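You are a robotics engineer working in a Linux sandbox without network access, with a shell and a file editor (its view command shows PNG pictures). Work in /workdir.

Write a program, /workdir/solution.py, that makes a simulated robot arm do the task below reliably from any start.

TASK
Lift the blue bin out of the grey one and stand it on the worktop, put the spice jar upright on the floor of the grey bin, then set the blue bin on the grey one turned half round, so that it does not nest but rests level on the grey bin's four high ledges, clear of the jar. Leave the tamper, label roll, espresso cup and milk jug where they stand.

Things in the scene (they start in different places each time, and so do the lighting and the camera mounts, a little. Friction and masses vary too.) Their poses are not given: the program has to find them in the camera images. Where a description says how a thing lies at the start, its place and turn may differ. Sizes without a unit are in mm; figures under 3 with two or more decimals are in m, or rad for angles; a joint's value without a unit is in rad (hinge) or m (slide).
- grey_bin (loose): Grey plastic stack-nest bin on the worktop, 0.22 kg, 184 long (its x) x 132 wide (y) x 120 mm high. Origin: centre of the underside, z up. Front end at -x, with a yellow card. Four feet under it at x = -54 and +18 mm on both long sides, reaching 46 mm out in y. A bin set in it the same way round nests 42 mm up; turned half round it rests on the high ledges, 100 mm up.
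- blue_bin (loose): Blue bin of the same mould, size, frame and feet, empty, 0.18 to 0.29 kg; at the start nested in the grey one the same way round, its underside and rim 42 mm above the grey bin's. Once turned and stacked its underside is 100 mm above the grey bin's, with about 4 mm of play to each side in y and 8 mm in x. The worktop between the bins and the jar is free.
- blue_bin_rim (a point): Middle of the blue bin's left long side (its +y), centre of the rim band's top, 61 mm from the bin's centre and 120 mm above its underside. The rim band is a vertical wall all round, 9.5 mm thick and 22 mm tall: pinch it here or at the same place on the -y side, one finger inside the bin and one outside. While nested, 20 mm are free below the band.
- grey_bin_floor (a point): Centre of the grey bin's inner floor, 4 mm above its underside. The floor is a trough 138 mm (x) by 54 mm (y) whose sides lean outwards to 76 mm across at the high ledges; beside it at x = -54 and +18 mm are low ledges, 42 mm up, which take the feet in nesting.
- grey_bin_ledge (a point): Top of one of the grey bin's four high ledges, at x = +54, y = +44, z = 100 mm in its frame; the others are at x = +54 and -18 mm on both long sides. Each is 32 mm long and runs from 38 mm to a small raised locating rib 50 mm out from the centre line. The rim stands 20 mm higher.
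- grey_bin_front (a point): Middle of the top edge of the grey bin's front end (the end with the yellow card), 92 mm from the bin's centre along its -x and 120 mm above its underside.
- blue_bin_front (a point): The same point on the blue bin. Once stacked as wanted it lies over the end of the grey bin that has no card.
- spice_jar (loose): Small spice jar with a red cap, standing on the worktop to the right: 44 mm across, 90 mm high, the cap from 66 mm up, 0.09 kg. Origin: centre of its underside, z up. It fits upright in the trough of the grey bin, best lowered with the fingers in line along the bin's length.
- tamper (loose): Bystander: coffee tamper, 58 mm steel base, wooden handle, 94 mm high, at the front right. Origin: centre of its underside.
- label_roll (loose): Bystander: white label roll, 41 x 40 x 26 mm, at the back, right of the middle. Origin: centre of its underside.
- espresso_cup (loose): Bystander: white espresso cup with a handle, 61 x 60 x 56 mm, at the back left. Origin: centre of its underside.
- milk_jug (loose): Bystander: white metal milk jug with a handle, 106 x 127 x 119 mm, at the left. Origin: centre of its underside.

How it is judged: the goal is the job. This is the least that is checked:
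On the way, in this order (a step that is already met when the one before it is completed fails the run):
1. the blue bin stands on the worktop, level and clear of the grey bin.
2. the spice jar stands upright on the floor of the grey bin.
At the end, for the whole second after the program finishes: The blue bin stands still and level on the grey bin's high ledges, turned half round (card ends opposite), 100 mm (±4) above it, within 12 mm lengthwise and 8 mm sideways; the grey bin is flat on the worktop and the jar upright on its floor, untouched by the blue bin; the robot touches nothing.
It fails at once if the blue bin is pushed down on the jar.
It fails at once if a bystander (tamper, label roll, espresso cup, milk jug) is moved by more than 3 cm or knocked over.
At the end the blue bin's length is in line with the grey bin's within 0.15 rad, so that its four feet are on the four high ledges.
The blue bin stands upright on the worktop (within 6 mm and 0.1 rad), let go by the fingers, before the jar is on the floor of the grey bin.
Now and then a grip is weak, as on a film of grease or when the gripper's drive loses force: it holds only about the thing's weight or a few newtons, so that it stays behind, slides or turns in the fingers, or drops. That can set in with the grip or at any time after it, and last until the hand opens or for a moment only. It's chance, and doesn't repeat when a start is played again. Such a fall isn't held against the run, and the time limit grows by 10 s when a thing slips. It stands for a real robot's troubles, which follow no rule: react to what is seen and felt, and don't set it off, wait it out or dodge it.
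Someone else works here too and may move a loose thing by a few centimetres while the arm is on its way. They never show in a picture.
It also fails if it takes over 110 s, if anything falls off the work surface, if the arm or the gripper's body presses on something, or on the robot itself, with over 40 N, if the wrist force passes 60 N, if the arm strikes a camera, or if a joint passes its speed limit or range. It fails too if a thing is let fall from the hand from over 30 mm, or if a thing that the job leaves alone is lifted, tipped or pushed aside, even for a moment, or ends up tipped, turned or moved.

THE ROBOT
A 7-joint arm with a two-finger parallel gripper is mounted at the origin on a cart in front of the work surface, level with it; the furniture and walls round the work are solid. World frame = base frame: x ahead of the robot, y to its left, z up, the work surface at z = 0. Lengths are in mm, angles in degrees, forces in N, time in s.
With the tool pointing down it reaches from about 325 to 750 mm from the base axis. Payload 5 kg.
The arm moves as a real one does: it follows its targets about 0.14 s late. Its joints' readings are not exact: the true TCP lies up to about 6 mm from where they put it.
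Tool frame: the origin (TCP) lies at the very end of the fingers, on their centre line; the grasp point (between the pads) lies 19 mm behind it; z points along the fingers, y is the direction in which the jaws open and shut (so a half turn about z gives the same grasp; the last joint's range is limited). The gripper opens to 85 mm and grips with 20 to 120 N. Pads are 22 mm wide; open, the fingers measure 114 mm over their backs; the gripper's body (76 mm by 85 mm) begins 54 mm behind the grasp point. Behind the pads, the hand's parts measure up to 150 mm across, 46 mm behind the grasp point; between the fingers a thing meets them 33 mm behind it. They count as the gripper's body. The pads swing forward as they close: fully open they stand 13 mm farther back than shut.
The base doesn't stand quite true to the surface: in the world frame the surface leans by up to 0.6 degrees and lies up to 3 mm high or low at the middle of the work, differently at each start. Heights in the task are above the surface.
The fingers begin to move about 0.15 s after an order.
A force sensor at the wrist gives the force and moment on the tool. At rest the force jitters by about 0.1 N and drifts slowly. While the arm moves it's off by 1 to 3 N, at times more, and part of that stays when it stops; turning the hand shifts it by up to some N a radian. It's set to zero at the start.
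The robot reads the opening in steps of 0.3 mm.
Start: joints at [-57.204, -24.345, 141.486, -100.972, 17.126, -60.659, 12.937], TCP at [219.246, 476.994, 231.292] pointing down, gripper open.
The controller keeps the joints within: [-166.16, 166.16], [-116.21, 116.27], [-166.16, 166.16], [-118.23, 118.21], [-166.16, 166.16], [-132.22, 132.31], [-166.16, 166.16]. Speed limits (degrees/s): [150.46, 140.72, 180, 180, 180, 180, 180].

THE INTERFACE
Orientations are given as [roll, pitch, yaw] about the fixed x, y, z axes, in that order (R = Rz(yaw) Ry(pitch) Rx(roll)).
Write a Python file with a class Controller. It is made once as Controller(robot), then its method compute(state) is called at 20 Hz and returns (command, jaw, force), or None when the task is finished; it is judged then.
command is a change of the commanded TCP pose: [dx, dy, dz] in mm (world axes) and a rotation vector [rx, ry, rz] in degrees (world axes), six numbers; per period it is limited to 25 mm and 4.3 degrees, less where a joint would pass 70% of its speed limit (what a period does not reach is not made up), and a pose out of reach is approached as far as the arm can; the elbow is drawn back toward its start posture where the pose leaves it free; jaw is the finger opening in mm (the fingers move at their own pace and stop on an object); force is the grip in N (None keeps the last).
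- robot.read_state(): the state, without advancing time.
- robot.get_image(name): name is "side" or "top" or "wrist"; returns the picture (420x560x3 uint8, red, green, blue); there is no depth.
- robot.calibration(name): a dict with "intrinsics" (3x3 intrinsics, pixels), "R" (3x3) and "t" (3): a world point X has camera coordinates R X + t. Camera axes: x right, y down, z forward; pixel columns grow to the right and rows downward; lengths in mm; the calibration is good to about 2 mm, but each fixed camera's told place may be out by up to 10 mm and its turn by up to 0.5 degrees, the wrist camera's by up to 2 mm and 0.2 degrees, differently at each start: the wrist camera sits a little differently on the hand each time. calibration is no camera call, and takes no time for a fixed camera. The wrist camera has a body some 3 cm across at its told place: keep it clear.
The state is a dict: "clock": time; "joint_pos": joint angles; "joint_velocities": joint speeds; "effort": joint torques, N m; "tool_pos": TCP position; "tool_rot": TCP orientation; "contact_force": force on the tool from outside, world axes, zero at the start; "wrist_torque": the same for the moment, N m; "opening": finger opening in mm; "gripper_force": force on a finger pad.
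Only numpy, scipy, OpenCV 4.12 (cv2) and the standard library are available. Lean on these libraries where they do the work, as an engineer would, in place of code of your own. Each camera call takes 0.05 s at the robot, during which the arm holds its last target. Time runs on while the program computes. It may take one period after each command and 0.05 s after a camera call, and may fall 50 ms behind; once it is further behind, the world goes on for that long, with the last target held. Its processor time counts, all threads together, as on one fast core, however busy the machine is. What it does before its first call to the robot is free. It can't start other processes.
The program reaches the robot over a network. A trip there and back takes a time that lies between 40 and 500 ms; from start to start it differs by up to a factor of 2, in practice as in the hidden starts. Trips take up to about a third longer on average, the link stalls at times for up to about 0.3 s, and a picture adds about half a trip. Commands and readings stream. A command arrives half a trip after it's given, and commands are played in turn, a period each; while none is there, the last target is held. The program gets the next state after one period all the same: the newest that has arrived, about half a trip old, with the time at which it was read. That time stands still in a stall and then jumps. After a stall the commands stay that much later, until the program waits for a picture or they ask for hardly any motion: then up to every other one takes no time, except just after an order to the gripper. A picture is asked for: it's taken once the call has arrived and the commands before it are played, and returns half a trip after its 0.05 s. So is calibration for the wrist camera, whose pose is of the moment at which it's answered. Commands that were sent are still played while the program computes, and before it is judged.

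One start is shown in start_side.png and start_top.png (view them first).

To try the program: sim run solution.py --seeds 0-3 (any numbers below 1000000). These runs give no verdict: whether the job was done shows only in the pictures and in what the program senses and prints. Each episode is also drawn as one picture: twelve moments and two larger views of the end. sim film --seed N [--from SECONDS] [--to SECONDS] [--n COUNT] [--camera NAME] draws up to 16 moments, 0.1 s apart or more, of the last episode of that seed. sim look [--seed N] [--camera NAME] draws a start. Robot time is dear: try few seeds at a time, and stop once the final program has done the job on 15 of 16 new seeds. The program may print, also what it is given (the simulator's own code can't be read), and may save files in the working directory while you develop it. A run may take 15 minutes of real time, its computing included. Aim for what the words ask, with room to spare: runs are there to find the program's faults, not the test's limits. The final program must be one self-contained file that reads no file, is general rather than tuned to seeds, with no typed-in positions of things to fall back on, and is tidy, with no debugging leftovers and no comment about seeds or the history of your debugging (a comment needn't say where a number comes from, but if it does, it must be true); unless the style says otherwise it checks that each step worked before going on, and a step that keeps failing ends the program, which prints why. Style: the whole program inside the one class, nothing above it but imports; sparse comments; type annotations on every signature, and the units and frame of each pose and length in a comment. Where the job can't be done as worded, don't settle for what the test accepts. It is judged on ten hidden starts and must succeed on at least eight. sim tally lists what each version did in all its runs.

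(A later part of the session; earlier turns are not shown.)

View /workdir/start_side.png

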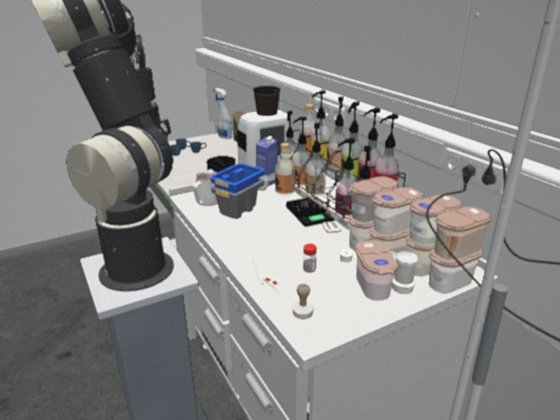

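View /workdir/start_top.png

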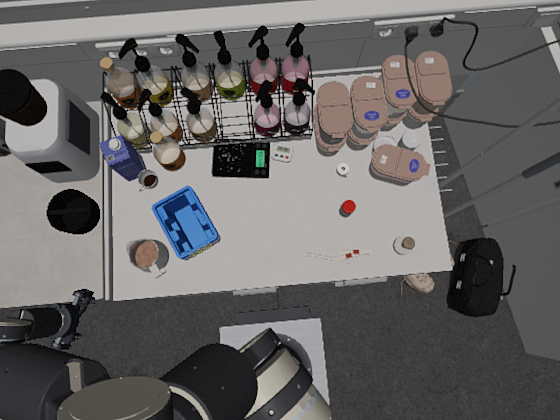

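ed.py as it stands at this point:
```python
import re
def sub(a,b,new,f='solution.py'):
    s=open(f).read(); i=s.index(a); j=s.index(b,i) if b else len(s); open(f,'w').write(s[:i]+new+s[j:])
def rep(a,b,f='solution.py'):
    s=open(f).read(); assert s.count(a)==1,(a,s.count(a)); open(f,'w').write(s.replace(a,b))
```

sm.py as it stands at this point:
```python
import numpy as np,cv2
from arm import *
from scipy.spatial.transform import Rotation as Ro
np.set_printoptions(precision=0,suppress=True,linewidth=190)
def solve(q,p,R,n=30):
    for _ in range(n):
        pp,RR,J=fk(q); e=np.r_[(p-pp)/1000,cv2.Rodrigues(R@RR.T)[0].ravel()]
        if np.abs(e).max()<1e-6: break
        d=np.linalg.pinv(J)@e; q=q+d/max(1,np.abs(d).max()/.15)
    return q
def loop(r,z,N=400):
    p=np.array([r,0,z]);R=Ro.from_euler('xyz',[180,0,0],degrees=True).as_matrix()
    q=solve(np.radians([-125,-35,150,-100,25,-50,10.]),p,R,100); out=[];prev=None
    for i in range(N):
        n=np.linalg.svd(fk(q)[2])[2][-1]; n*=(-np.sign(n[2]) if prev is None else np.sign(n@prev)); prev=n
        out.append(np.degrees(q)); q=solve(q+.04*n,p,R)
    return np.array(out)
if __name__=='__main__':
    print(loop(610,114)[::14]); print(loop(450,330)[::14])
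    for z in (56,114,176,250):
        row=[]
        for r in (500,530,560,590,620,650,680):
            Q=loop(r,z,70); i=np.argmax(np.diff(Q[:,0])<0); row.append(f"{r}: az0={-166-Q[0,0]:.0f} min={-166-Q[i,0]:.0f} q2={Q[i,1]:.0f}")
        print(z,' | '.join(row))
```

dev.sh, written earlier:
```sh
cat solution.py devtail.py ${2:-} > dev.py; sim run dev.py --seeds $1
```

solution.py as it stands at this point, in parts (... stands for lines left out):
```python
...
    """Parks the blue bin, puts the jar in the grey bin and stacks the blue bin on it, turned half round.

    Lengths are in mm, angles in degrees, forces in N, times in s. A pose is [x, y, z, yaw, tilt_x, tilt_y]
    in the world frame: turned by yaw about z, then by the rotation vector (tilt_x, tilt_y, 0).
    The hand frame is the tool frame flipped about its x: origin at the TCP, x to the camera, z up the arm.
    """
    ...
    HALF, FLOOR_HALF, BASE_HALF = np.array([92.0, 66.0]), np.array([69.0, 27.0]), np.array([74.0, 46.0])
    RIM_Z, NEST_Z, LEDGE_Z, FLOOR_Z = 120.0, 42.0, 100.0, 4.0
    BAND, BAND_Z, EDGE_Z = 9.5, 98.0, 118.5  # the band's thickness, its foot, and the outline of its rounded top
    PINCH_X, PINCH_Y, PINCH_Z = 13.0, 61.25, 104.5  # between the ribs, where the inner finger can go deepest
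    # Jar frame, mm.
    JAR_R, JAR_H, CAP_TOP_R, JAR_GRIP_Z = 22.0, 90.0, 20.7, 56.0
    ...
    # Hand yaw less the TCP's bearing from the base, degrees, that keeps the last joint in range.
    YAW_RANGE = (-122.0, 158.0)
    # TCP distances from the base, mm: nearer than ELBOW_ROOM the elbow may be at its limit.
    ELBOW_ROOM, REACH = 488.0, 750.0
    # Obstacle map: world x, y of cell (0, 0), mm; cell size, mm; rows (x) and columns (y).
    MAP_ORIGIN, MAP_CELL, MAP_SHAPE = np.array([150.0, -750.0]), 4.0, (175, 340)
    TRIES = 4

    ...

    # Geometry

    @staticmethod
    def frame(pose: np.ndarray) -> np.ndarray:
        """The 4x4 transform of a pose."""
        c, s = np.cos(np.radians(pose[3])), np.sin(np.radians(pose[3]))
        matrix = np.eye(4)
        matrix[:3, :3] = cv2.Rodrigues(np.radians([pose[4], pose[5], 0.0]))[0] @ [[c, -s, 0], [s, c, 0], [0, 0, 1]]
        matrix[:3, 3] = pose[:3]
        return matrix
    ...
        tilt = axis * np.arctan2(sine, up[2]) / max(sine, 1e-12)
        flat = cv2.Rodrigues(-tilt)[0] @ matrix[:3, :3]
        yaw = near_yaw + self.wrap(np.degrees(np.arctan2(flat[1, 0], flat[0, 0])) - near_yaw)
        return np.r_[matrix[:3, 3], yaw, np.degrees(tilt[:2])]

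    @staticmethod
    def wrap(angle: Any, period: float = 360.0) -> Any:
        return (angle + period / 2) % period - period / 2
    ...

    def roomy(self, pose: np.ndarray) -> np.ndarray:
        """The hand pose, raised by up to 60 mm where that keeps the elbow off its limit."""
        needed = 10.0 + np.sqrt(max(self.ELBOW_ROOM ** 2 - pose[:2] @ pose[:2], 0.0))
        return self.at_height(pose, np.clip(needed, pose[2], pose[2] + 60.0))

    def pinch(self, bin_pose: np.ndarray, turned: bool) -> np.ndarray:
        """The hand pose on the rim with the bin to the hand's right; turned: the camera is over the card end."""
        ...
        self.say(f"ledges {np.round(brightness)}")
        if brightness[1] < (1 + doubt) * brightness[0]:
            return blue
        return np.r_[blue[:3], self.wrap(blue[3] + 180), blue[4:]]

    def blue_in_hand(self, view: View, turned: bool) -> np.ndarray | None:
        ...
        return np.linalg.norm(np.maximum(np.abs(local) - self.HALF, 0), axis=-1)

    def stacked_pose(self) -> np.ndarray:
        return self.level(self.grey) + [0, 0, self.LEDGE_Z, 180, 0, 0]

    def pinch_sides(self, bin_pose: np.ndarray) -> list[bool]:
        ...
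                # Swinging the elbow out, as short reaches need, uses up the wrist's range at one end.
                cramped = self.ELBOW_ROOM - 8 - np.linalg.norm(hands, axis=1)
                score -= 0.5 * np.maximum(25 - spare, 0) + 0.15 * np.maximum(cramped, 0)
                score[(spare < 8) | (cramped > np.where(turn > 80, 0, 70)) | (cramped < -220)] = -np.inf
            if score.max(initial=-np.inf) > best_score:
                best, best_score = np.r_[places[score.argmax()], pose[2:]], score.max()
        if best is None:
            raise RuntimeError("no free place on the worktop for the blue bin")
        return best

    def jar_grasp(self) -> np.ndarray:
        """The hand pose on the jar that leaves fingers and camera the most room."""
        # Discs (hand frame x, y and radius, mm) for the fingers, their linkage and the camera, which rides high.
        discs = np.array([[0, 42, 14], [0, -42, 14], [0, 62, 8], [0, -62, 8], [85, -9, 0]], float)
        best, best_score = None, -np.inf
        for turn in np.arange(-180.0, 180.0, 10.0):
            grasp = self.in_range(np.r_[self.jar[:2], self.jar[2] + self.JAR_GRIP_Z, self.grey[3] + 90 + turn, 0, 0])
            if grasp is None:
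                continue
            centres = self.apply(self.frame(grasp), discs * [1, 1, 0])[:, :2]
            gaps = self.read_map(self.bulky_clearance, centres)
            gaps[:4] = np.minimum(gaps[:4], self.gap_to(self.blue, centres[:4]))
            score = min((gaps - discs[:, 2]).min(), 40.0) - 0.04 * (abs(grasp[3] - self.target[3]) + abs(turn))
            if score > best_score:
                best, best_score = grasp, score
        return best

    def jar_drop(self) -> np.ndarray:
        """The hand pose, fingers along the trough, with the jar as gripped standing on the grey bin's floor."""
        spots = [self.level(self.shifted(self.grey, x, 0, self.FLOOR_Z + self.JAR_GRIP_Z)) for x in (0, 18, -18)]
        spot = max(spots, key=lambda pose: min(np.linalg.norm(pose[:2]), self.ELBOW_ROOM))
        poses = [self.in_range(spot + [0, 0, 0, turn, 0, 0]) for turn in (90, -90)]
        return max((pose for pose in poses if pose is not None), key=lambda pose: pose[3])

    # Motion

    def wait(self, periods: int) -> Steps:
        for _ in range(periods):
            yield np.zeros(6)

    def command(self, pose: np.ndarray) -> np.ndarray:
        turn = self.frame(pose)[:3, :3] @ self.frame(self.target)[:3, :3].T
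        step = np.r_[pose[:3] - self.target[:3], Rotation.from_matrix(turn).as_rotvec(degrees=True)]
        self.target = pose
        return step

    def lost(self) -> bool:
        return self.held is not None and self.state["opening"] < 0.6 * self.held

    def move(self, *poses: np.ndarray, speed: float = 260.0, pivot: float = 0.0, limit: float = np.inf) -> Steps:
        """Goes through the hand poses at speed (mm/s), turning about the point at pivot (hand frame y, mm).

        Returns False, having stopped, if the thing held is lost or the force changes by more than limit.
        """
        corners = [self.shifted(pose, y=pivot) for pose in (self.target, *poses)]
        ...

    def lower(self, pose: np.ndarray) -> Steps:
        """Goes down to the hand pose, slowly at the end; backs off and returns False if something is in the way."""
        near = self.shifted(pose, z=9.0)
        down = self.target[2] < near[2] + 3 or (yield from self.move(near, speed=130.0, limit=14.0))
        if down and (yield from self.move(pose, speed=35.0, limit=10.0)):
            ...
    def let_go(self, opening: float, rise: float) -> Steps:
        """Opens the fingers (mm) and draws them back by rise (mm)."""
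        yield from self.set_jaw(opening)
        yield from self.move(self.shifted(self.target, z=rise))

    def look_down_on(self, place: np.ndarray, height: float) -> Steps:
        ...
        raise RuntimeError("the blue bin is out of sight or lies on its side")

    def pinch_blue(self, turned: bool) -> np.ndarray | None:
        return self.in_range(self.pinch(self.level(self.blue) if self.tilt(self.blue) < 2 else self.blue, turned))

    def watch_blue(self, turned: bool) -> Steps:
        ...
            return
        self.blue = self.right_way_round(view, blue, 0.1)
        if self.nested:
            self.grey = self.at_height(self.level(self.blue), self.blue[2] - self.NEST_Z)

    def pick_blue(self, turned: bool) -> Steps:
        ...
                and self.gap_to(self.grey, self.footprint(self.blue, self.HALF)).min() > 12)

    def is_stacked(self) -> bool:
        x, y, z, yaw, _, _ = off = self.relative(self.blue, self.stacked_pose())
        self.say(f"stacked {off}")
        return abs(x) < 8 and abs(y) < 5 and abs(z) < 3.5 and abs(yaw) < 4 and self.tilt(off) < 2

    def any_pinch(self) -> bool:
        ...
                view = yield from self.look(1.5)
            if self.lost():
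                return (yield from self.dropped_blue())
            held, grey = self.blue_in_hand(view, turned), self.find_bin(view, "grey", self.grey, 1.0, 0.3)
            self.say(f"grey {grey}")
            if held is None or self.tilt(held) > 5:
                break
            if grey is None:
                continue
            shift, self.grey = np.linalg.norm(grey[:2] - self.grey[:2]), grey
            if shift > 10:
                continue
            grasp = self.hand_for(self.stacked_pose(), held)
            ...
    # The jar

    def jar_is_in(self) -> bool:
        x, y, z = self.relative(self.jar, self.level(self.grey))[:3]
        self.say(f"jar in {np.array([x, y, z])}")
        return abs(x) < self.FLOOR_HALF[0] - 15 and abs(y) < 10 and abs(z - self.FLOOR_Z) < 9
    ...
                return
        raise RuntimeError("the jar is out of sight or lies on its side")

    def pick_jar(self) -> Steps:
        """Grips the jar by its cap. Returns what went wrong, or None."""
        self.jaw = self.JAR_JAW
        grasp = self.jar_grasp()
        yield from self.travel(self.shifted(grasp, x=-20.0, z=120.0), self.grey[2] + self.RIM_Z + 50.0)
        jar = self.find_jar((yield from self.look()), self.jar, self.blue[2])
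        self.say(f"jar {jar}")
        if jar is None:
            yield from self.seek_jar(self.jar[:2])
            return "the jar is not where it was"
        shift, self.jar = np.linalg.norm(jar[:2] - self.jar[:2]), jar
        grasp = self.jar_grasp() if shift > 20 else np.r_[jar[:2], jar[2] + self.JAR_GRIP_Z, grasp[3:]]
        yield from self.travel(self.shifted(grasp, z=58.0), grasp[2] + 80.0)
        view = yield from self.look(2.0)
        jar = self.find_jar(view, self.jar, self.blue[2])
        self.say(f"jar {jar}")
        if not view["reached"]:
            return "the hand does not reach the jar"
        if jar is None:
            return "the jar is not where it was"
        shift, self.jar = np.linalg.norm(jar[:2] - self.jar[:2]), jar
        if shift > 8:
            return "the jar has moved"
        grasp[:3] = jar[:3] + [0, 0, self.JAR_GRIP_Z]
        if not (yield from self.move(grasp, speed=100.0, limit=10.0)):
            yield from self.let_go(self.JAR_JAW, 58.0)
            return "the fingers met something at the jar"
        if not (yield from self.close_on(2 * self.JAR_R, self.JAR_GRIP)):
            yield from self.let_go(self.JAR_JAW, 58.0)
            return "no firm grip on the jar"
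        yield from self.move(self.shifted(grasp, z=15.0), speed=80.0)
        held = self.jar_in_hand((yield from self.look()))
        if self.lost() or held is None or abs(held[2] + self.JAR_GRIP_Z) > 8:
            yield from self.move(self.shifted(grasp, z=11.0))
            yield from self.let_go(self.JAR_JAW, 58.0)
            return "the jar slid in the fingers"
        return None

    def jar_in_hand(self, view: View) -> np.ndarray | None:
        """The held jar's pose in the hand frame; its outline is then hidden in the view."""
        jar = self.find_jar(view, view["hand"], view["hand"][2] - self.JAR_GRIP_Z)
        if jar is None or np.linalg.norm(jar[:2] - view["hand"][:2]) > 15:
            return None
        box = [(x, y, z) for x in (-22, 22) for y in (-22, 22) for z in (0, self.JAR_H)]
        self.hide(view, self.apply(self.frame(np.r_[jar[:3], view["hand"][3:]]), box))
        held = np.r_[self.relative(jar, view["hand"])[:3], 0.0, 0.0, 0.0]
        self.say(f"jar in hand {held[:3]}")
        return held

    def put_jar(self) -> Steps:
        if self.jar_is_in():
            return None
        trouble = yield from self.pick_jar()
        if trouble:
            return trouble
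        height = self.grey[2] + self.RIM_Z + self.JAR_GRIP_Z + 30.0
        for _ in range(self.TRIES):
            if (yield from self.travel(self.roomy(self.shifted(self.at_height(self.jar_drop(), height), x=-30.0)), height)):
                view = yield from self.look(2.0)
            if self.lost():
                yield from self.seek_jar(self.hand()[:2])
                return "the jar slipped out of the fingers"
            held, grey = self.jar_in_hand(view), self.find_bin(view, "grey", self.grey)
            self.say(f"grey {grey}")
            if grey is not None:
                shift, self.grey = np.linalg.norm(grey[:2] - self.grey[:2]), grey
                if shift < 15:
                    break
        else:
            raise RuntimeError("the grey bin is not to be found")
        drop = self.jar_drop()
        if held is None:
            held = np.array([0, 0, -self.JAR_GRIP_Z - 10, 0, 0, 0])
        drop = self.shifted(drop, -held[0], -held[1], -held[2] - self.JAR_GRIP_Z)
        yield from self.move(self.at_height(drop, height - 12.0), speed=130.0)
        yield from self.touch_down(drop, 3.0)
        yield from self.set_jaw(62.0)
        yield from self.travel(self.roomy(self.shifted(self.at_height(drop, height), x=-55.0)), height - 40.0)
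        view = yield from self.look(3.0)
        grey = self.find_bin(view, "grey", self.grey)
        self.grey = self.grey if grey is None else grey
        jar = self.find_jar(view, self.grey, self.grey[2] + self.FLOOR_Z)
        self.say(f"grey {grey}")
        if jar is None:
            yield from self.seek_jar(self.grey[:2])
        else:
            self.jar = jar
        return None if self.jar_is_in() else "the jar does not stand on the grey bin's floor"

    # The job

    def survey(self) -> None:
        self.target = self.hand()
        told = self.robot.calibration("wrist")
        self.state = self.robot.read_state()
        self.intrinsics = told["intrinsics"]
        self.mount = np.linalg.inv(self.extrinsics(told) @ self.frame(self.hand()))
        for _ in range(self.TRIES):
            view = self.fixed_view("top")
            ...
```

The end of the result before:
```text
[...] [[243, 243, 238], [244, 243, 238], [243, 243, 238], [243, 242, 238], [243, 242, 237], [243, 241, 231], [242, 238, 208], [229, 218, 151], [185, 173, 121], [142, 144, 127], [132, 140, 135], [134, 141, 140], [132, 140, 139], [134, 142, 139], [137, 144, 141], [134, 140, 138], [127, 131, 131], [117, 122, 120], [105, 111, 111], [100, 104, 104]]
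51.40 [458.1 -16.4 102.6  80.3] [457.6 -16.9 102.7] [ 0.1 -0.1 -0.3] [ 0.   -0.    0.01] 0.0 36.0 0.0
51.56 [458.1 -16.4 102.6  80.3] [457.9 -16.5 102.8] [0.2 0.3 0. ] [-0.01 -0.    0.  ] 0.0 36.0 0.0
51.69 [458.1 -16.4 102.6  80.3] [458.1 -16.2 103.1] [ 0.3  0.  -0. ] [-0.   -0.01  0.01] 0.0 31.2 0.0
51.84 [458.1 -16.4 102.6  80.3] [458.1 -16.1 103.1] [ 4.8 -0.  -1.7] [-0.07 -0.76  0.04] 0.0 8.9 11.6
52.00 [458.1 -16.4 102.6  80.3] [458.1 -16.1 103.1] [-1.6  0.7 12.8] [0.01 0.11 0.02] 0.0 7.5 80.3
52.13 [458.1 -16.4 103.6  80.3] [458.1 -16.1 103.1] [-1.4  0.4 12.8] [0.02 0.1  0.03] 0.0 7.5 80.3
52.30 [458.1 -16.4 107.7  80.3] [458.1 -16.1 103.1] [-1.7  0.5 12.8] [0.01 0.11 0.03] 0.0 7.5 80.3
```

```bash
cd /workdir; python3 - <<'E'
from ed import *
rep("in the world frame: turned by yaw about z, then by the rotation vector (tilt_x, tilt_y, 0).","in the world frame: turned by yaw about z, then by the rotation vector (tilt_x, tilt_y, 0) in its own axes.")
rep("cv2.Rodrigues(np.radians([pose[4], pose[5], 0.0]))[0] @ [[c, -s, 0], [s, c, 0], [0, 0, 1]]","[[c, -s, 0], [s, c, 0], [0, 0, 1]] @ cv2.Rodrigues(np.radians([pose[4], pose[5], 0.0]))[0]")
rep("np.degrees(tilt[:2])]","np.degrees(tilt @ flat)[:2]]")
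rep("self.wrap(blue[3] + 180), blue[4:]]","self.wrap(blue[3] + 180), -blue[4:]]")
rep("13.0, 61.25, 104.5","14.0, 61.25, 105.0")
rep("    ELBOW_ROOM, REACH = 488.0, 750.0\n","    ELBOW_ROOM, REACH = 488.0, 750.0\n    WRIST_Z = 373.0  # the wrist's centre in the hand frame, mm\n")
rep('''    @staticmethod
    def tilt(''','''    def level_bin(self, pose: np.ndarray) -> np.ndarray:
        """A bin's pose levelled about its rim, which is what the pictures place best."""
        return self.shifted(self.level(self.shifted(pose, z=self.RIM_Z)), z=-self.RIM_Z)

    @staticmethod
    def nudged(pose: np.ndarray, x: float = 0.0, y: float = 0.0, z: float = 0.0) -> np.ndarray:
        """The pose moved level along its own heading (x) and to its left (y), and straight up (z), mm."""
        c, s = np.cos(np.radians(pose[3])), np.sin(np.radians(pose[3]))
        return pose + [c * x - s * y, s * x + c * y, z, 0, 0, 0]

    @staticmethod
    def tilt(''')
rep('''        needed = 10.0 + np.sqrt(max(self.ELBOW_ROOM ** 2 - pose[:2] @ pose[:2], 0.0))
        return self.at_height(pose, np.clip(needed, pose[2], pose[2] + 60.0))
''','''        needed = 10.0 + np.sqrt(max(self.ELBOW_ROOM ** 2 - np.sum(self.wrist(pose) ** 2), 0.0))
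        return self.at_height(pose, np.clip(needed, pose[2], pose[2] + 60.0))

    def wrist(self, pose: np.ndarray) -> np.ndarray:
        """World x, y (mm) of the wrist's centre."""
        return self.shifted(pose, z=self.WRIST_Z)[:2]

    @staticmethod
    def room_on_right(wrist: np.ndarray) -> np.ndarray:
        """How much farther right (mm) the wrist's centre (world x, y, mm) may go before the first joint's limit."""
        return wrist[..., 1] + 335.0 - 0.3 * np.maximum(wrist[..., 0] - 490.0, 0.0)
''')
rep("| (cramped < -220)] = -np.inf\n","| (cramped < -220)] = -np.inf\n                score[self.room_on_right(hands) < 25] = -np.inf\n")
sub("    def jar_grasp","    # Motion",'''    def jar_grasp(self) -> np.ndarray:
        """The hand pose on the jar that leaves fingers and camera the most room.

        Far to the right the hand leans about its jaws' axis, so that the wrist stays within the first joint's range.
        """
        # Balls (hand frame x, y, z and radius, mm) for the fingers, their linkage and the camera, which rides high.
        balls = np.array([[0, 42, 10, 14], [0, -42, 10, 14], [0, 62, 65, 8], [0, -62, 65, 8], [85, -9, 141, 0]], float)
        best, best_score = None, -np.inf
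        for yaw in np.arange(-180.0, 180.0, 10.0):
            upright = self.in_range(np.r_[self.jar[:2], self.jar[2] + self.JAR_GRIP_Z, yaw, 0, 0])
            if upright is None:
                continue
            for lean in np.arange(0.0, 21.0, 2.0):
                grasp = upright + [0, 0, 0.5 * max(lean - 6, 0), 0, 0, lean * np.sign(np.sin(np.radians(yaw)))]
                room = self.room_on_right(self.wrist(grasp))
                if room >= 0:
                    break
            centres = self.apply(self.frame(grasp), balls[:, :3])[:, :2]
            gaps = self.read_map(self.bulky_clearance, centres)
            gaps[:4] = np.minimum(gaps[:4], self.gap_to(self.blue, centres[:4]))
            score = min((gaps - balls[:, 3]).min(), 40.0) + 2 * min(room, 0) - lean
            score -= 0.04 * (abs(grasp[3] - self.target[3]) + abs(grasp[3] - self.grey[3] - 90))
            if room < 60:
                # The elbow swings out here, which uses up the last joint's range at one end.
                score -= max(grasp[3] - 60, 0) + 0.5 * max(self.ELBOW_ROOM - np.linalg.norm(self.wrist(grasp)), 0)
            if score > best_score:
                best, best_score = grasp, score
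        return best

    def jar_drop(self, grey: np.ndarray, lean: float) -> np.ndarray:
        """The hand pose, leaning as gripped and with the fingers along the trough, at the jar's spot on the floor."""
        poses = [self.in_range(self.level(self.shifted(grey, x, 0, self.FLOOR_Z)) + [0, 0, 0, turn, 0, lean])
                 for x in (0, 18, -18) for turn in (90, -90)]

        def ease(pose: np.ndarray) -> float:
            turn = abs(pose[3] - np.degrees(np.arctan2(pose[1], pose[0])) - 10)
            cramped = max(self.ELBOW_ROOM - np.linalg.norm(self.wrist(pose)), 0)
            return -cramped - max(turn - 115, 0) - 0.05 * abs(pose[3] - self.target[3]) - 0.05 * np.linalg.norm(
                pose[:2] - grey[:2])

        return max((pose for pose in poses if pose is not None), key=ease)

''')
rep("near = self.shifted(pose, z=9.0)","near = self.nudged(pose, z=9.0) if self.held else self.shifted(pose, z=9.0)")
rep("self.pinch(self.level(self.blue) if","self.pinch(self.level_bin(self.blue) if")
rep('''            self.grey = self.at_height(self.level(self.blue), self.blue[2] - self.NEST_Z)''','''            self.grey = self.nudged(self.level_bin(self.blue), z=-self.NEST_Z)''')
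rep("return self.level(self.grey) + [0, 0, self.LEDGE_Z","return self.grey + [0, 0, self.LEDGE_Z")
rep('''self.find_bin(view, "grey", self.grey, 1.0, 0.3)''','''self.find_bin(view, "grey", self.grey, 1.0, 0.5)''')
rep('''            shift, self.grey = np.linalg.norm(grey[:2] - self.grey[:2]), grey
            if shift > 10:''','''            shift, self.grey = np.linalg.norm(grey[:2] - self.grey[:2]), self.level_bin(grey)
            if shift > 10:''')
rep("off = self.relative(self.blue, self.stacked_pose())\n","self.relative(self.level_bin(self.blue), self.stacked_pose())\n        off = np.r_[x, y, z, yaw, self.blue[4:]]\n")
rep("self.tilt(off) < 2","self.tilt(self.blue) < 2.4")
rep("self.relative(self.jar, self.level(self.grey))","self.relative(self.jar, self.grey)")
sub("    def pick_jar","    # The job",'''    def pick_jar(self) -> Steps:
        """Grips the jar by its cap and lifts it a little. Returns its pose in the hand, or what went wrong."""
        self.jaw = self.JAR_JAW
        grasp = self.jar_grasp()
        yield from self.travel(self.nudged(grasp, x=-20.0, z=120.0), self.grey[2] + self.RIM_Z + 50.0)
        jar = self.find_jar((yield from self.look(12.0)), self.jar, self.blue[2])
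        self.say(f"jar {jar} grasp {grasp}")
        if jar is None:
            yield from self.seek_jar(self.jar[:2])
            return "the jar is not where it was"
        shift, self.jar = jar - self.jar, jar
        grasp = self.jar_grasp() if np.linalg.norm(shift[:2]) > 15 else grasp + shift
        yield from self.travel(self.nudged(grasp, z=58.0), grasp[2] + 80.0)
        view = yield from self.look(2.5)
        jar = self.find_jar(view, self.jar, self.blue[2])
        self.say(f"jar {jar}")
        if not view["reached"]:
            return "the hand does not reach the jar"
        if jar is None:
            return "the jar is not where it was"
        shift, self.jar = jar - self.jar, jar
        if np.linalg.norm(shift[:2]) > 8:
            return "the jar has moved"
        grasp = grasp + shift
        if not (yield from self.move(grasp, speed=80.0, limit=10.0)):
            yield from self.let_go(self.JAR_JAW, 58.0)
            return "the fingers met something at the jar"
        if not (yield from self.close_on(2 * self.JAR_R, self.JAR_GRIP)):
            yield from self.let_go(self.JAR_JAW, 58.0)
            return "no firm grip on the jar"
        yield from self.move(self.nudged(grasp, z=15.0), speed=80.0)
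        depth = grasp[2] - jar[2]
        held = self.jar_in_hand((yield from self.look()), depth)
        if self.lost() or held is None or abs(held[2] + depth) > 8:
            yield from self.move(self.nudged(grasp, z=11.0))
            yield from self.let_go(self.JAR_JAW, 58.0)
            return "the jar slid in the fingers"
        return held

    def jar_in_hand(self, view: View, depth: float) -> np.ndarray | None:
        """The underside of the jar held about depth (mm) below the TCP, in the levelled hand frame, mm.

        The jar is then marked as hiding its part of the view.
        """
        jar = self.find_jar(view, view["hand"], view["hand"][2] - depth)
        if jar is None or np.linalg.norm(jar[:2] - view["hand"][:2]) > 15:
            return None
        box = [(x, y, z) for x in (-self.JAR_R, self.JAR_R) for y in (-self.JAR_R, self.JAR_R) for z in (0, self.JAR_H)]
        self.hide(view, self.apply(self.frame(np.r_[jar[:3], view["hand"][3], 0.0, 0.0]), box))
        held = self.relative(jar, self.level(view["hand"]))[:3]
        self.say(f"jar in hand {held}")
        return held

    def put_jar(self) -> Steps:
        if self.jar_is_in():
            return None
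        held = yield from self.pick_jar()
        if isinstance(held, str):
            return held
        lean = self.target[5] if abs(self.target[5]) > 1 else 0.0
        height = self.grey[2] + self.RIM_Z - held[2] + 30.0
        for _ in range(self.TRIES):
            over = self.nudged(self.at_height(self.jar_drop(self.grey, lean), height), x=-30.0)
            if (yield from self.travel(self.roomy(over), height)):
                view = yield from self.look(3.0)
            if self.lost():
                yield from self.seek_jar(self.hand()[:2])
                return "the jar slipped out of the fingers"
            now, grey = self.jar_in_hand(view, -held[2]), self.find_bin(view, "grey", self.grey)
            self.say(f"grey {grey}")
            if grey is not None:
                grey[2] = (grey[2] + self.grey[2]) / 2
                shift, self.grey = np.linalg.norm(grey[:2] - self.grey[:2]), self.level_bin(grey)
                if shift < 15:
                    break
        else:
            raise RuntimeError("the grey bin is not to be found")
        held = held - [0, 0, 10] if now is None else now
        drop = self.nudged(self.jar_drop(self.grey, lean), *-held)
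        yield from self.move(self.at_height(drop, height - 12.0), speed=130.0)
        yield from self.touch_down(drop, 2.5)
        yield from self.set_jaw(62.0)
        over = self.nudged(self.level(self.at_height(drop, height)), x=-55.0)
        yield from self.move(self.nudged(self.target, z=45.0), self.at_height(self.target, height - 40), self.roomy(over))
        view = yield from self.look(4.0)
        grey = self.find_bin(view, "grey", self.grey)
        jar = self.find_jar(view, self.grey, self.grey[2] + self.FLOOR_Z)
        self.say(f"grey {grey}")
        if grey is not None:
            self.grey = self.at_height(self.level_bin(grey), self.grey[2])
        if jar is None:
            yield from self.seek_jar(self.grey[:2])
        else:
            self.jar = jar
        return None if self.jar_is_in() else "the jar does not stand on the grey bin's floor"

''')
rep("self.move(self.nudged(self.target, z=45.0), self.at_height(self.target, height - 40), self.roomy(over))","self.move(self.at_height(self.target, height - 40), self.roomy(over))")
rep("        yield from self.move(self.shifted(self.target, z=rise))","        yield from self.move(self.shifted(self.target, z=rise), speed=150.0)")
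E
cat > t4.py <<'E'
import numpy as np
from sm import *
from solution import Controller
np.set_printoptions(precision=0,suppress=True,linewidth=190)
c=Controller(None); c.bulky_clearance[:]=100; c.grey=np.array([500,200,0,0,0,0.]); c.blue=np.array([520,-20,0,-90,0,0.]); c.target=np.array([560,-20,200,-90,0,0.])
p=np.array([1,2,3,140,10,-20.]); print(c.pose_of(c.frame(p),0))
for j in [(473,-386),(356,-425),(357,-394),(400,-450),(565,-360),(560,-400),(600,-250),(600,-320),(440,-330)]:
    c.jar=np.r_[j,0,0,0,0.]; g=c.jar_grasp(); T=c.frame(g); R=T[:3,:3]*[1,-1,-1]
    q=solve(np.radians([-160,-40,150,-100,25,-50,10.]),T[:3,3],R,100); prev=None;Q=[]
    for i in range(60):
        n=np.linalg.svd(fk(q)[2])[2][-1]; n*=(-np.sign(n[2]) if prev is None else np.sign(n@prev)); prev=n
        Q.append(np.degrees(q)); q=solve(q+.04*n,T[:3,3],R)
    Q=np.array(Q); print(j,g,'max q1',Q[:,0].max().round(1),'first ok',Q[np.argmax(Q[:,0]>-166)])
E
python3 t4.py; bash dev.sh 1,3,4,18
```

```text
[  1.   2.   3. 140.  10. -20.]
(473, -386) [ 473. -386.   57.  -90.    0.   -8.] max q1 -161.3 first ok [-165.  -57.  137.  -95.   42.  -43.   46.]
(356, -425) [ 356. -425.   60.  -90.    0.  -14.] max q1 -162.2 first ok [-165.  -51.  138. -114.   43.  -26.   37.]
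(357, -394) [ 357. -394.   58. -100.    0.  -10.] max q1 -161.1 first ok [-164.  -52.  136. -112.   46.  -33.   44.]
(400, -450) [ 400. -450.   62.  -90.    0.  -18.] max q1 -161.4 first ok [-164.  -56.  136. -108.   42.  -27.   41.]
(565, -360) [ 565. -360.   57.  -90.    0.   -8.] max q1 -160.8 first ok [-164.  -64.  136.  -80.   40.  -51.   56.]
(560, -400) [ 560. -400.   60.  -90.    0.  -14.] max q1 -160.7 first ok [-163.  -66.  134.  -82.   39.  -47.   56.]
(600, -250) [ 600. -250.   56.  -90.    0.    0.] max q1 -155.7 first ok [-159.  -62.  139.  -77.   44.  -57.   61.]
(600, -320) [ 600. -320.   56.  -90.    0.   -4.] max q1 -161.1 first ok [-164.  -65.  138.  -73.   41.  -57.   60.]
(440, -330) [ 440. -330.   56.  -90.    0.    0.] max q1 -160.5 first ok [-166.  -52.  141. -100.   45.  -45.   42.]
seed 1: ran (87.21 s, 0.45 s of it while the program computed)
  peaks (forces smoothed over 0.04 s; joint_speed as a share of its limit): {'wrist_N': 16.16, 'joint_speed': 0.42}
  printed:
    tag 1867877_49
      3.0 s  blue [535.8 311.9  39.3  15.4   0.5  -0.1]
      3.0 s  ledges [163.  89.]
      4.6 s  blue [534.7 310.   38.8  15.3   0.1   0.2]
      6.8 s  closed 7.5 79.8
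      8.2 s  in hand [ -14.2  -58.  -114.8   -0.2    0.6    0.6] 157
      9.9 s  the blue bin slid in the fingers
     11.4 s  blue [534.4 312.8  40.3  15.3   0.5   0.8]
     11.4 s  ledges [165.  87.]
     13.0 s  blue [533.6 311.3  39.3  15.1   0.2   0.7]
     15.3 s  closed 7.5 78.7
     16.6 s  in hand [ -15.2  -59.4 -115.5   -0.2   -0.     0.6] 156
     18.4 s  the blue bin slid in the fingers
     19.9 s  blue [534.3 314.   40.9  15.2   0.6   0.6]
     19.9 s  ledges [165.  86.]
     21.5 s  blue [533.3 312.6  39.5  15.1   0.3   0.6]
     23.7 s  closed 7.5 78.9
     25.0 s  in hand [ -14.9  -60.1 -103.7   -0.1   -0.4    0.4] 141
     25.0 s  park [500.   70.   -1.1 -90.    0.    0. ]
     29.3 s  in hand [ -14.9  -60.1 -103.8   -0.1   -0.3    0.4] 141
     32.9 s  touch at 0.0
     35.3 s  blue [501.2  72.2  -1.2 -89.8   0.1   1. ]
     35.3 s  ledges [163.  93.]
     35.3 s  the blue bin stands on the worktop
     35.3 s  jar in [-254.1 -640.3    1.1]
     38.1 s  jar [ 474.8 -385.6   -3.7    0.     0.     0. ] grasp [ 458.2 -371.4   57.   -50.     0.    -8. ]
     39.6 s  jar [ 472.6 -386.    -4.8    0.     0.     0. ]
     41.8 s  closed 41.3 38.4
     43.1 s  jar in hand [  1.2   2.  -55.1]
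     47.7 s  jar in hand [  1.7   1.9 -54.5]
     47.7 s  grey [535.5 311.6  -0.8  15.2   0.4   0.4]
     52.7 s  touch at -0.5
     55.1 s  grey [536.2 312.7   0.   15.2   0.4   0.1]
     55.1 s  jar in [0.  0.6 5.7]
     55.1 s  the jar stands in the grey bin
     55.1 s  stacked [  97.9  224.1 -100.2   75.     0.1    1. ]
     58.8 s  blue [496.6  70.7  -0.8 -89.7  -0.2   0.5]
     58.8 s  ledges [165.  87.]
     60.3 s  off [20.7  4.8  8.4  0.1  2.6 -1.2]
     61.7 s  off [18.8  1.5  3.4 -0.1  4.2  0.4]
     63.0 s  off [19.4  2.4  5.  -0.1  3.7 -0.3]
     63.0 s  blue [496.6  71.   -0.5 -89.7  -0.2   0.7]
     63.0 s  the hand does not reach the blue bin
     63.0 s  stacked [101.8 223.3 -99.8  75.   -0.2   0.5]
     64.5 s  blue [498.   72.2   0.5 -89.8  -0.    0.7]
     64.5 s  ledges [165.  91.]
     66.1 s  off [18.4  3.1  7.   0.2  3.3 -0.5]
     67.4 s  off [17.9  1.6  3.6 -0.1  3.9  0.3]
     68.8 s  off [18.4  2.3  4.8 -0.1  3.5 -0.3]
     68.8 s  blue [496.6  71.2  -0.1 -89.7  -0.2   0.8]
     68.8 s  the hand does not reach the blue bin
     68.8 s  stacked [100.5 222.6 -98.5  75.   -0.    0.7]
     70.3 s  blue [498.7  73.    1.5 -89.7   0.    0.7]
     70.3 s  ledges [165.  90.]
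     71.8 s  off [17.8  3.1  6.8  0.2  3.1 -0.6]
     73.2 s  off [17.4  1.6  3.5 -0.1  3.8  0.3]
     74.5 s  off [17.9  2.3  4.7 -0.1  3.4 -0.3]
     74.5 s  blue [496.5  71.1   0.4 -89.8  -0.1   0.8]
     74.5 s  the hand does not reach the blue bin
     74.5 s  stacked [ 99.9 222.  -97.5  75.    0.    0.7]
     76.0 s  blue [498.5  73.4   1.3 -89.7  -0.    1. ]
     76.0 s  ledges [165.  90.]
     77.5 s  off [18.1  3.3  7.2  0.2  3.1 -0.7]
     78.8 s  off [17.4  1.5  3.3 -0.1  3.9  0.4]
     80.1 s  off [18.   2.3  4.8 -0.1  3.4 -0.3]
     80.1 s  blue [496.6  71.5   0.3 -89.8  -0.2   1. ]
     80.1 s  the hand does not reach the blue bin
     80.1 s  stacked [100.  222.2 -97.8  75.1  -0.    1. ]
     81.7 s  blue [498.5  72.5   1.  -89.7  -0.    0.6]
     81.7 s  ledges [165.  90.]
     83.2 s  off [18.2  3.3  7.2  0.2  3.1 -0.7]
     84.5 s  off [17.4  1.4  3.1 -0.1  4.   0.4]
     85.8 s  off [18.1  2.4  4.8 -0.1  3.4 -0.3]
     85.8 s  blue [496.6  70.9   0.2 -89.8  -0.1   0.7]
     85.8 s  the hand does not reach the blue bin
     85.8 s  giving up: still, after several tries, the hand does not reach the blue bin
seed 3: ran (79.89 s, 0.27 s of it while the program computed)
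  peaks (forces smoothed over 0.04 s; joint_speed as a share of its limit): {'wrist_N': 18.09, 'joint_speed': 0.51}; upsets: ['spice_jar was moved 25 mm at 10.8 s']
  printed:
    tag 1867924_7
      3.2 s  blue [512.   83.2  38.7   6.7   0.5  -1. ]
      3.2 s  ledges [157.  71.]
      4.7 s  blue [510.6  80.7  38.1   6.6   0.1  -0.8]
      6.8 s  closed 7.5 80.1
      8.1 s  in hand [ -12.7  -61.2 -104.1   -0.1   -0.2   -0.6] 138
      8.1 s  park [ 500.  -140.    -3.4   80.     0.     0. ]
     11.6 s  off [ 9.4  0.9  5.   0.4 -0.  -1.4]
     12.8 s  off [ 5.5 -3.4 -0.4 -0.4  2.1  0.3]
     13.2 s  off [ 5.6 -3.3 -0.3 -0.4  2.1  0.3]
     14.3 s  off [ 6.8 -1.5  1.9 -0.   1.4 -0.4]
     14.7 s  off [ 6.7 -1.7  1.8  0.   1.4 -0.3]
     14.7 s  in hand [ -12.4  -61.  -103.9   -0.1   -0.1   -0.7] 138
     28.7 s  off [ 9.3 -4.   1.9 -0.   2.9 -0.4]
     29.9 s  blue [ 511.4 -142.8   -3.3   79.9   -0.9    0.1]
     29.9 s  ledges [160.  79.]
     29.9 s  the blue bin stands on the worktop
     29.9 s  jar in [ -45.7 -410.9    3.4]
     33.2 s  jar [ 506.5 -303.4   -7.1    0.     0.     0. ] grasp [ 512.4 -331.6   56.   -80.     0.    -2. ]
     34.5 s  jar [ 505.5 -303.7   -6.3    0.     0.     0. ]
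     36.5 s  closed 41.3 38.0
     37.7 s  jar in hand [  0.8   0.4 -54.6]
     40.9 s  jar in hand [  1.6   0.3 -54.2]
     40.9 s  grey [511.4  81.3  -1.6   6.6   0.5  -1.1]
     45.4 s  touch at -0.3
     47.7 s  grey [511.9  82.2  -1.    6.5   0.3  -1.1]
     47.7 s  jar in [0.9 1.3 5.5]
     47.7 s  the jar stands in the grey bin
     47.7 s  stacked [  25.3  222.1 -100.8 -106.6   -0.9    0.1]
     49.9 s  blue [ 512.3 -143.1   -4.    80.1   -1.1   -0.5]
     49.9 s  ledges [160.  88.]
     51.3 s  off [1.9 1.4 1.3 0.2 0.3 0.4]
     51.7 s  blue [ 510.9 -143.9   -4.    80.1   -0.7   -0.2]
     53.8 s  closed 7.5 79.8
     55.0 s  in hand [  14.6  -61.1 -104.   180.    -0.     0.1] 143
     60.1 s  ledges [143.  72.]
     60.1 s  fallen [ 512.3 -136.7   -4.3   79.2   -0.9   -0.8]
     60.1 s  the blue bin slipped out of the fingers
     60.1 s  stacked [  24.2  218.  -101.9 -107.3   -0.9   -0.8]
     63.9 s  blue [ 512.6 -139.    -4.2   79.2   -1.1   -0.9]
     63.9 s  ledges [159.  89.]
     65.4 s  blue [ 510.2 -140.5   -4.7   79.1   -0.7   -0.6]
     67.7 s  closed 7.5 81.2
     69.1 s  in hand [  13.   -61.  -103.4  180.    -0.1    0.1] 142
     72.8 s  in hand [  11.6  -60.8 -103.1  179.9    0.1   -0.7] 142
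     72.8 s  grey [509.2  82.3  -2.5   6.6   0.   -0. ]
     76.4 s  touch at 0.9
     78.5 s  blue [512.3  84.3  97.7 186.7  -0.7   1.1]
     78.5 s  ledges [159.  88.]
     78.5 s  stacked [-1.1 -0.1  0.2  0.1 -0.7  1.1]
     78.5 s  the blue bin rests on the ledges
     78.5 s  done
seed 4: ran (77.84 s, 0.14 s of it while the program computed)
  peaks (forces smoothed over 0.04 s; joint_speed as a share of its limit): {'wrist_N': 13.43, 'joint_speed': 0.75}
  printed:
    tag 1867914_90
      3.3 s  blue [509.9  80.6  41.4 -38.3   0.3  -0.4]
      3.3 s  ledges [178.  87.]
      4.9 s  blue [507.5  80.5  41.4 -38.1  -0.1  -0. ]
      7.0 s  closed 7.5 79.4
      8.2 s  in hand [ -14.8  -61.7 -105.1   -0.1   -0.4    0.6] 139
      8.2 s  park [ 450.  -150.    -0.6 -120.     0.     0. ]
     11.8 s  in hand [ -14.9  -61.7 -105.2   -0.2   -0.5    0.5] 139
     14.8 s  touch at 0.7
     16.9 s  blue [ 452.3 -148.7    0.8 -119.8    0.3    0.9]
     16.9 s  ledges [181.  83.]
     16.9 s  the blue bin stands on the worktop
     16.9 s  jar in [ 253.1 -192.7    0.6]
     20.2 s  jar [ 606. -230.   -1.    0.    0.    0.] grasp [ 588.4 -227.4   56.    40.     0.     0. ]
     21.6 s  jar [ 604.9 -230.5   -1.9    0.     0.     0. ]
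     23.5 s  closed 41.9 39.0
     24.7 s  jar in hand [  3.4   0.3 -67.3]
     26.5 s  the jar slid in the fingers
     26.5 s  jar in [ 268.  -185.    -1.4]
     27.8 s  jar [ 603.6 -228.7   -0.7    0.     0.     0. ] grasp [ 604.9 -230.5   54.1   40.     0.     0. ]
     29.1 s  jar [ 602.7 -228.5   -1.7    0.     0.     0. ]
     31.1 s  closed 41.6 39.4
     32.2 s  jar in hand [  1.2   0.4 -54.8]
     35.2 s  jar in hand [  1.5   0.4 -54.6]
     35.2 s  grey [507.   84.5   1.6 -38.3   0.2   0.1]
     41.1 s  touch at -0.3
     43.3 s  grey [507.7  83.5   1.8 -38.4   0.5   0.1]
     43.3 s  jar in [-0.5 -0.2  4.4]
     43.3 s  the jar stands in the grey bin
     43.3 s  stacked [-100.   217.4  -99.8   98.6    0.3    0.9]
     45.3 s  off [ 4.2  7.   1.  -0.  -0.2 -0.2]
     45.7 s  off [ 3.8  5.7  1.  -0.7 -0.2 -0.3]
     46.1 s  off [ 3.8  5.7  0.9 -0.7 -0.2 -0.4]
     47.2 s  blue [ 451.8 -145.7    1.1 -119.7    0.2    1. ]
     47.2 s  ledges [180. 100.]
     48.9 s  off [ 36.8 -10.3  18.9   0.2   6.   -1.1]
     50.3 s  off [ 34.2 -12.8   7.5  -0.2   8.    1.4]
     51.7 s  off [ 35.8 -12.   10.1  -0.1   7.2   0.1]
     51.7 s  blue [ 451.3 -146.4    0.9 -119.7    0.2    0.9]
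     51.7 s  the hand does not reach the blue bin
     51.7 s  stacked [-98.1 215.5 -99.5  98.7   0.2   1. ]
     53.3 s  blue [ 451.9 -145.9    2.  -119.7    0.1    0.3]
     53.3 s  ledges [180. 102.]
     55.0 s  off [ 34.8 -10.7  17.6   0.2   6.5  -0.4]
     56.5 s  off [ 34.3 -12.    8.6  -0.1   7.5   0.9]
     57.9 s  off [ 35.3 -11.5  10.   -0.1   7.1   0.2]
     57.9 s  blue [ 450.3 -147.7    1.5 -119.9    0.1    0.1]
     57.9 s  the hand does not reach the blue bin
     57.9 s  stacked [-98.3 214.1 -98.5  98.7   0.1   0.3]
     59.5 s  blue [ 452.5 -144.7    2.1 -119.7    0.1    1. ]
     59.5 s  ledges [180. 101.]
     61.2 s  off [ 35.  -10.9  17.7   0.1   6.5  -0.4]
     62.7 s  off [ 34.3 -12.    8.7  -0.1   7.6   0.9]
     64.1 s  off [ 35.3 -11.5  10.   -0.    7.1   0.2]
     64.1 s  blue [ 451.1 -146.4    1.3 -119.8    0.1    0.8]
     64.1 s  the hand does not reach the blue bin
     64.1 s  stacked [-98.3 214.2 -98.5  98.7   0.1   1. ]
     65.7 s  blue [ 453.  -144.2    2.5 -119.7    0.1    1.2]
     65.7 s  ledges [180. 101.]
     67.3 s  off [ 34.8 -10.8  17.6   0.1   6.4  -0.4]
     68.8 s  off [ 34.1 -12.    8.7  -0.1   7.5   0.9]
     70.2 s  off [ 35.1 -11.4  10.   -0.    7.1   0.2]
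     70.2 s  blue [ 451.2 -146.1    1.5 -119.8    0.1    1. ]
     70.2 s  the hand does not reach the blue bin
     70.2 s  stacked [-98.4 214.  -98.   98.7   0.1   1.2]
     71.8 s  blue [ 448.8 -147.6   -1.4 -119.7   -0.2    0.5]
     71.8 s  ledges [180. 100.]
     73.4 s  off [ 36.8 -11.5  18.6   0.1   6.7  -0.5]
     75.1 s  off [ 35.8 -12.9   8.7  -0.1   7.9   0.9]
     76.5 s  off [ 36.9 -12.3  10.1  -0.    7.5   0.1]
     76.5 s  blue [ 451.1 -146.3    0.1 -119.6   -0.1    0.9]
     76.5 s  the hand does not reach the blue bin
     76.5 s  giving up: still, after several tries, the hand does not reach the blue bin
seed 18: ran (63.33 s, 0.17 s of it while the program computed)
  peaks (forces smoothed over 0.04 s; joint_speed as a share of its limit): {'wrist_N': 16.25, 'joint_speed': 0.45}; upsets: ['spice_jar was moved 35 mm at 18.0 s']
  printed:
    tag 1867874_54
      2.9 s  blue [458.2 213.7  42.6  -4.6   0.4  -0. ]
      2.9 s  ledges [169.  79.]
      4.3 s  blue [457.6 212.2  42.8  -4.6   0.1  -0.1]
      6.4 s  closed 7.5 80.1
      7.6 s  in hand [ -14.2  -61.2 -104.1   -0.2   -0.    -0.3] 138
      7.6 s  park [510.  -20.    0.6 -90.    0.    0. ]
     11.4 s  in hand [ -14.2  -61.3 -104.2   -0.3   -0.1   -0.3] 138
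     14.0 s  touch at 1.7
     16.1 s  blue [511.8 -18.1   1.8 -89.8   1.    1.1]
     16.1 s  ledges [168.  75.]
     16.1 s  the blue bin stands on the worktop
     16.1 s  jar in [ -43.5 -651.6   -0.6]
     18.8 s  jar [ 397.7 -429.7   -2.5    0.     0.     0. ] grasp [ 362.6 -433.2   62.  -120.     0.   -18. ]
     20.2 s  jar [ 397.5 -429.3   -2.1    0.     0.     0. ]
     22.1 s  closed 41.3 39.9
     23.3 s  jar in hand [  1.6   0.1 -60.2]
     27.5 s  jar in hand [  2.    0.  -59.5]
     27.5 s  grey [459.1 214.8   2.2  -4.7   0.3  -0.5]
     32.1 s  touch at -0.3
     34.5 s  grey [459.2 213.5   1.9  -4.9   0.2  -0.6]
     34.5 s  jar in [18.   1.1  4.8]
     34.5 s  the jar stands in the grey bin
     34.5 s  stacked [-71.5 228.1 -99.6  95.1   1.    1.1]
     38.2 s  blue [511.4 -19.1   3.3 -89.7   0.8   1.1]
     38.2 s  ledges [166.  92.]
     39.6 s  off [13.8  1.4  6.1  0.1  0.9 -1.6]
     40.8 s  off [11.  -1.8  1.3 -0.1  2.9 -0. ]
     41.9 s  off [11.9 -0.9  3.2 -0.1  2.2 -0.7]
     41.9 s  blue [511.2 -19.2   3.3 -89.7   0.9   1.1]
     41.9 s  the hand does not reach the blue bin
     41.9 s  stacked [-71.6 229.2 -98.2  95.2   0.8   1.1]
     43.3 s  blue [513.5 -17.8   5.3 -89.7   1.1   1.3]
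     43.3 s  ledges [164.  93.]
     44.7 s  off [11.4  0.1  5.   0.1  1.3 -1.1]
     45.8 s  off [ 9.6 -1.7  0.8 -0.1  2.8  0.2]
     46.9 s  off [10.7 -0.7  3.  -0.1  1.9 -0.7]
     46.9 s  blue [511.1 -19.    3.8 -89.7   0.9   1.2]
     46.9 s  the hand does not reach the blue bin
     46.9 s  stacked [-73.1 228.2 -96.2  95.2   1.1   1.3]
     48.3 s  blue [513.4 -17.6   5.  -89.7   1.1   1.4]
     48.3 s  ledges [164.  92.]
     49.7 s  off [11.5  0.1  5.1  0.1  1.3 -1.1]
     50.8 s  off [ 9.6 -1.8  0.7 -0.1  2.8  0.2]
     51.9 s  off [10.8 -0.7  3.  -0.1  1.9 -0.7]
     51.9 s  blue [511.1 -19.1   3.7 -89.7   0.9   1.2]
     51.9 s  the hand does not reach the blue bin
     51.9 s  stacked [-72.9 228.3 -96.4  95.2   1.1   1.4]
     53.2 s  blue [513.4 -17.6   5.1 -89.7   1.1   1.4]
     53.2 s  ledges [164.  92.]
     54.6 s  off [11.5  0.2  5.   0.1  1.3 -1.1]
     55.8 s  off [ 9.7 -1.8  0.7 -0.1  2.8  0.2]
     56.9 s  off [10.8 -0.8  3.  -0.1  1.9 -0.7]
     56.9 s  blue [511.1 -19.    3.7 -89.7   0.9   1.2]
     56.9 s  the hand does not reach the blue bin
     56.9 s  stacked [-72.9 228.3 -96.4  95.2   1.1   1.4]
     58.3 s  blue [513.7 -17.5   5.4 -89.7   1.1   1.3]
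     58.3 s  ledges [164.  92.]
     59.7 s  off [11.  -0.2  4.3  0.1  1.5 -0.9]
     60.9 s  off [ 9.8 -1.5  1.4 -0.1  2.5 -0. ]
     62.0 s  off [10.7 -0.7  3.1 -0.   1.8 -0.7]
     62.0 s  blue [511.2 -19.    3.9 -89.7   0.9   1.2]
     62.0 s  the hand does not reach the blue bin
     62.0 s  giving up: still, after several tries, the hand does not reach the blue bin
seed 1 drawn, picture: /workdir/pics/film_11_1.png
seed 3 drawn, picture: /workdir/pics/film_11_3.png
seed 4 drawn, picture: /workdir/pics/film_11_4.png
seed 18 drawn, picture: /workdir/pics/film_11_18.png
4 run
```

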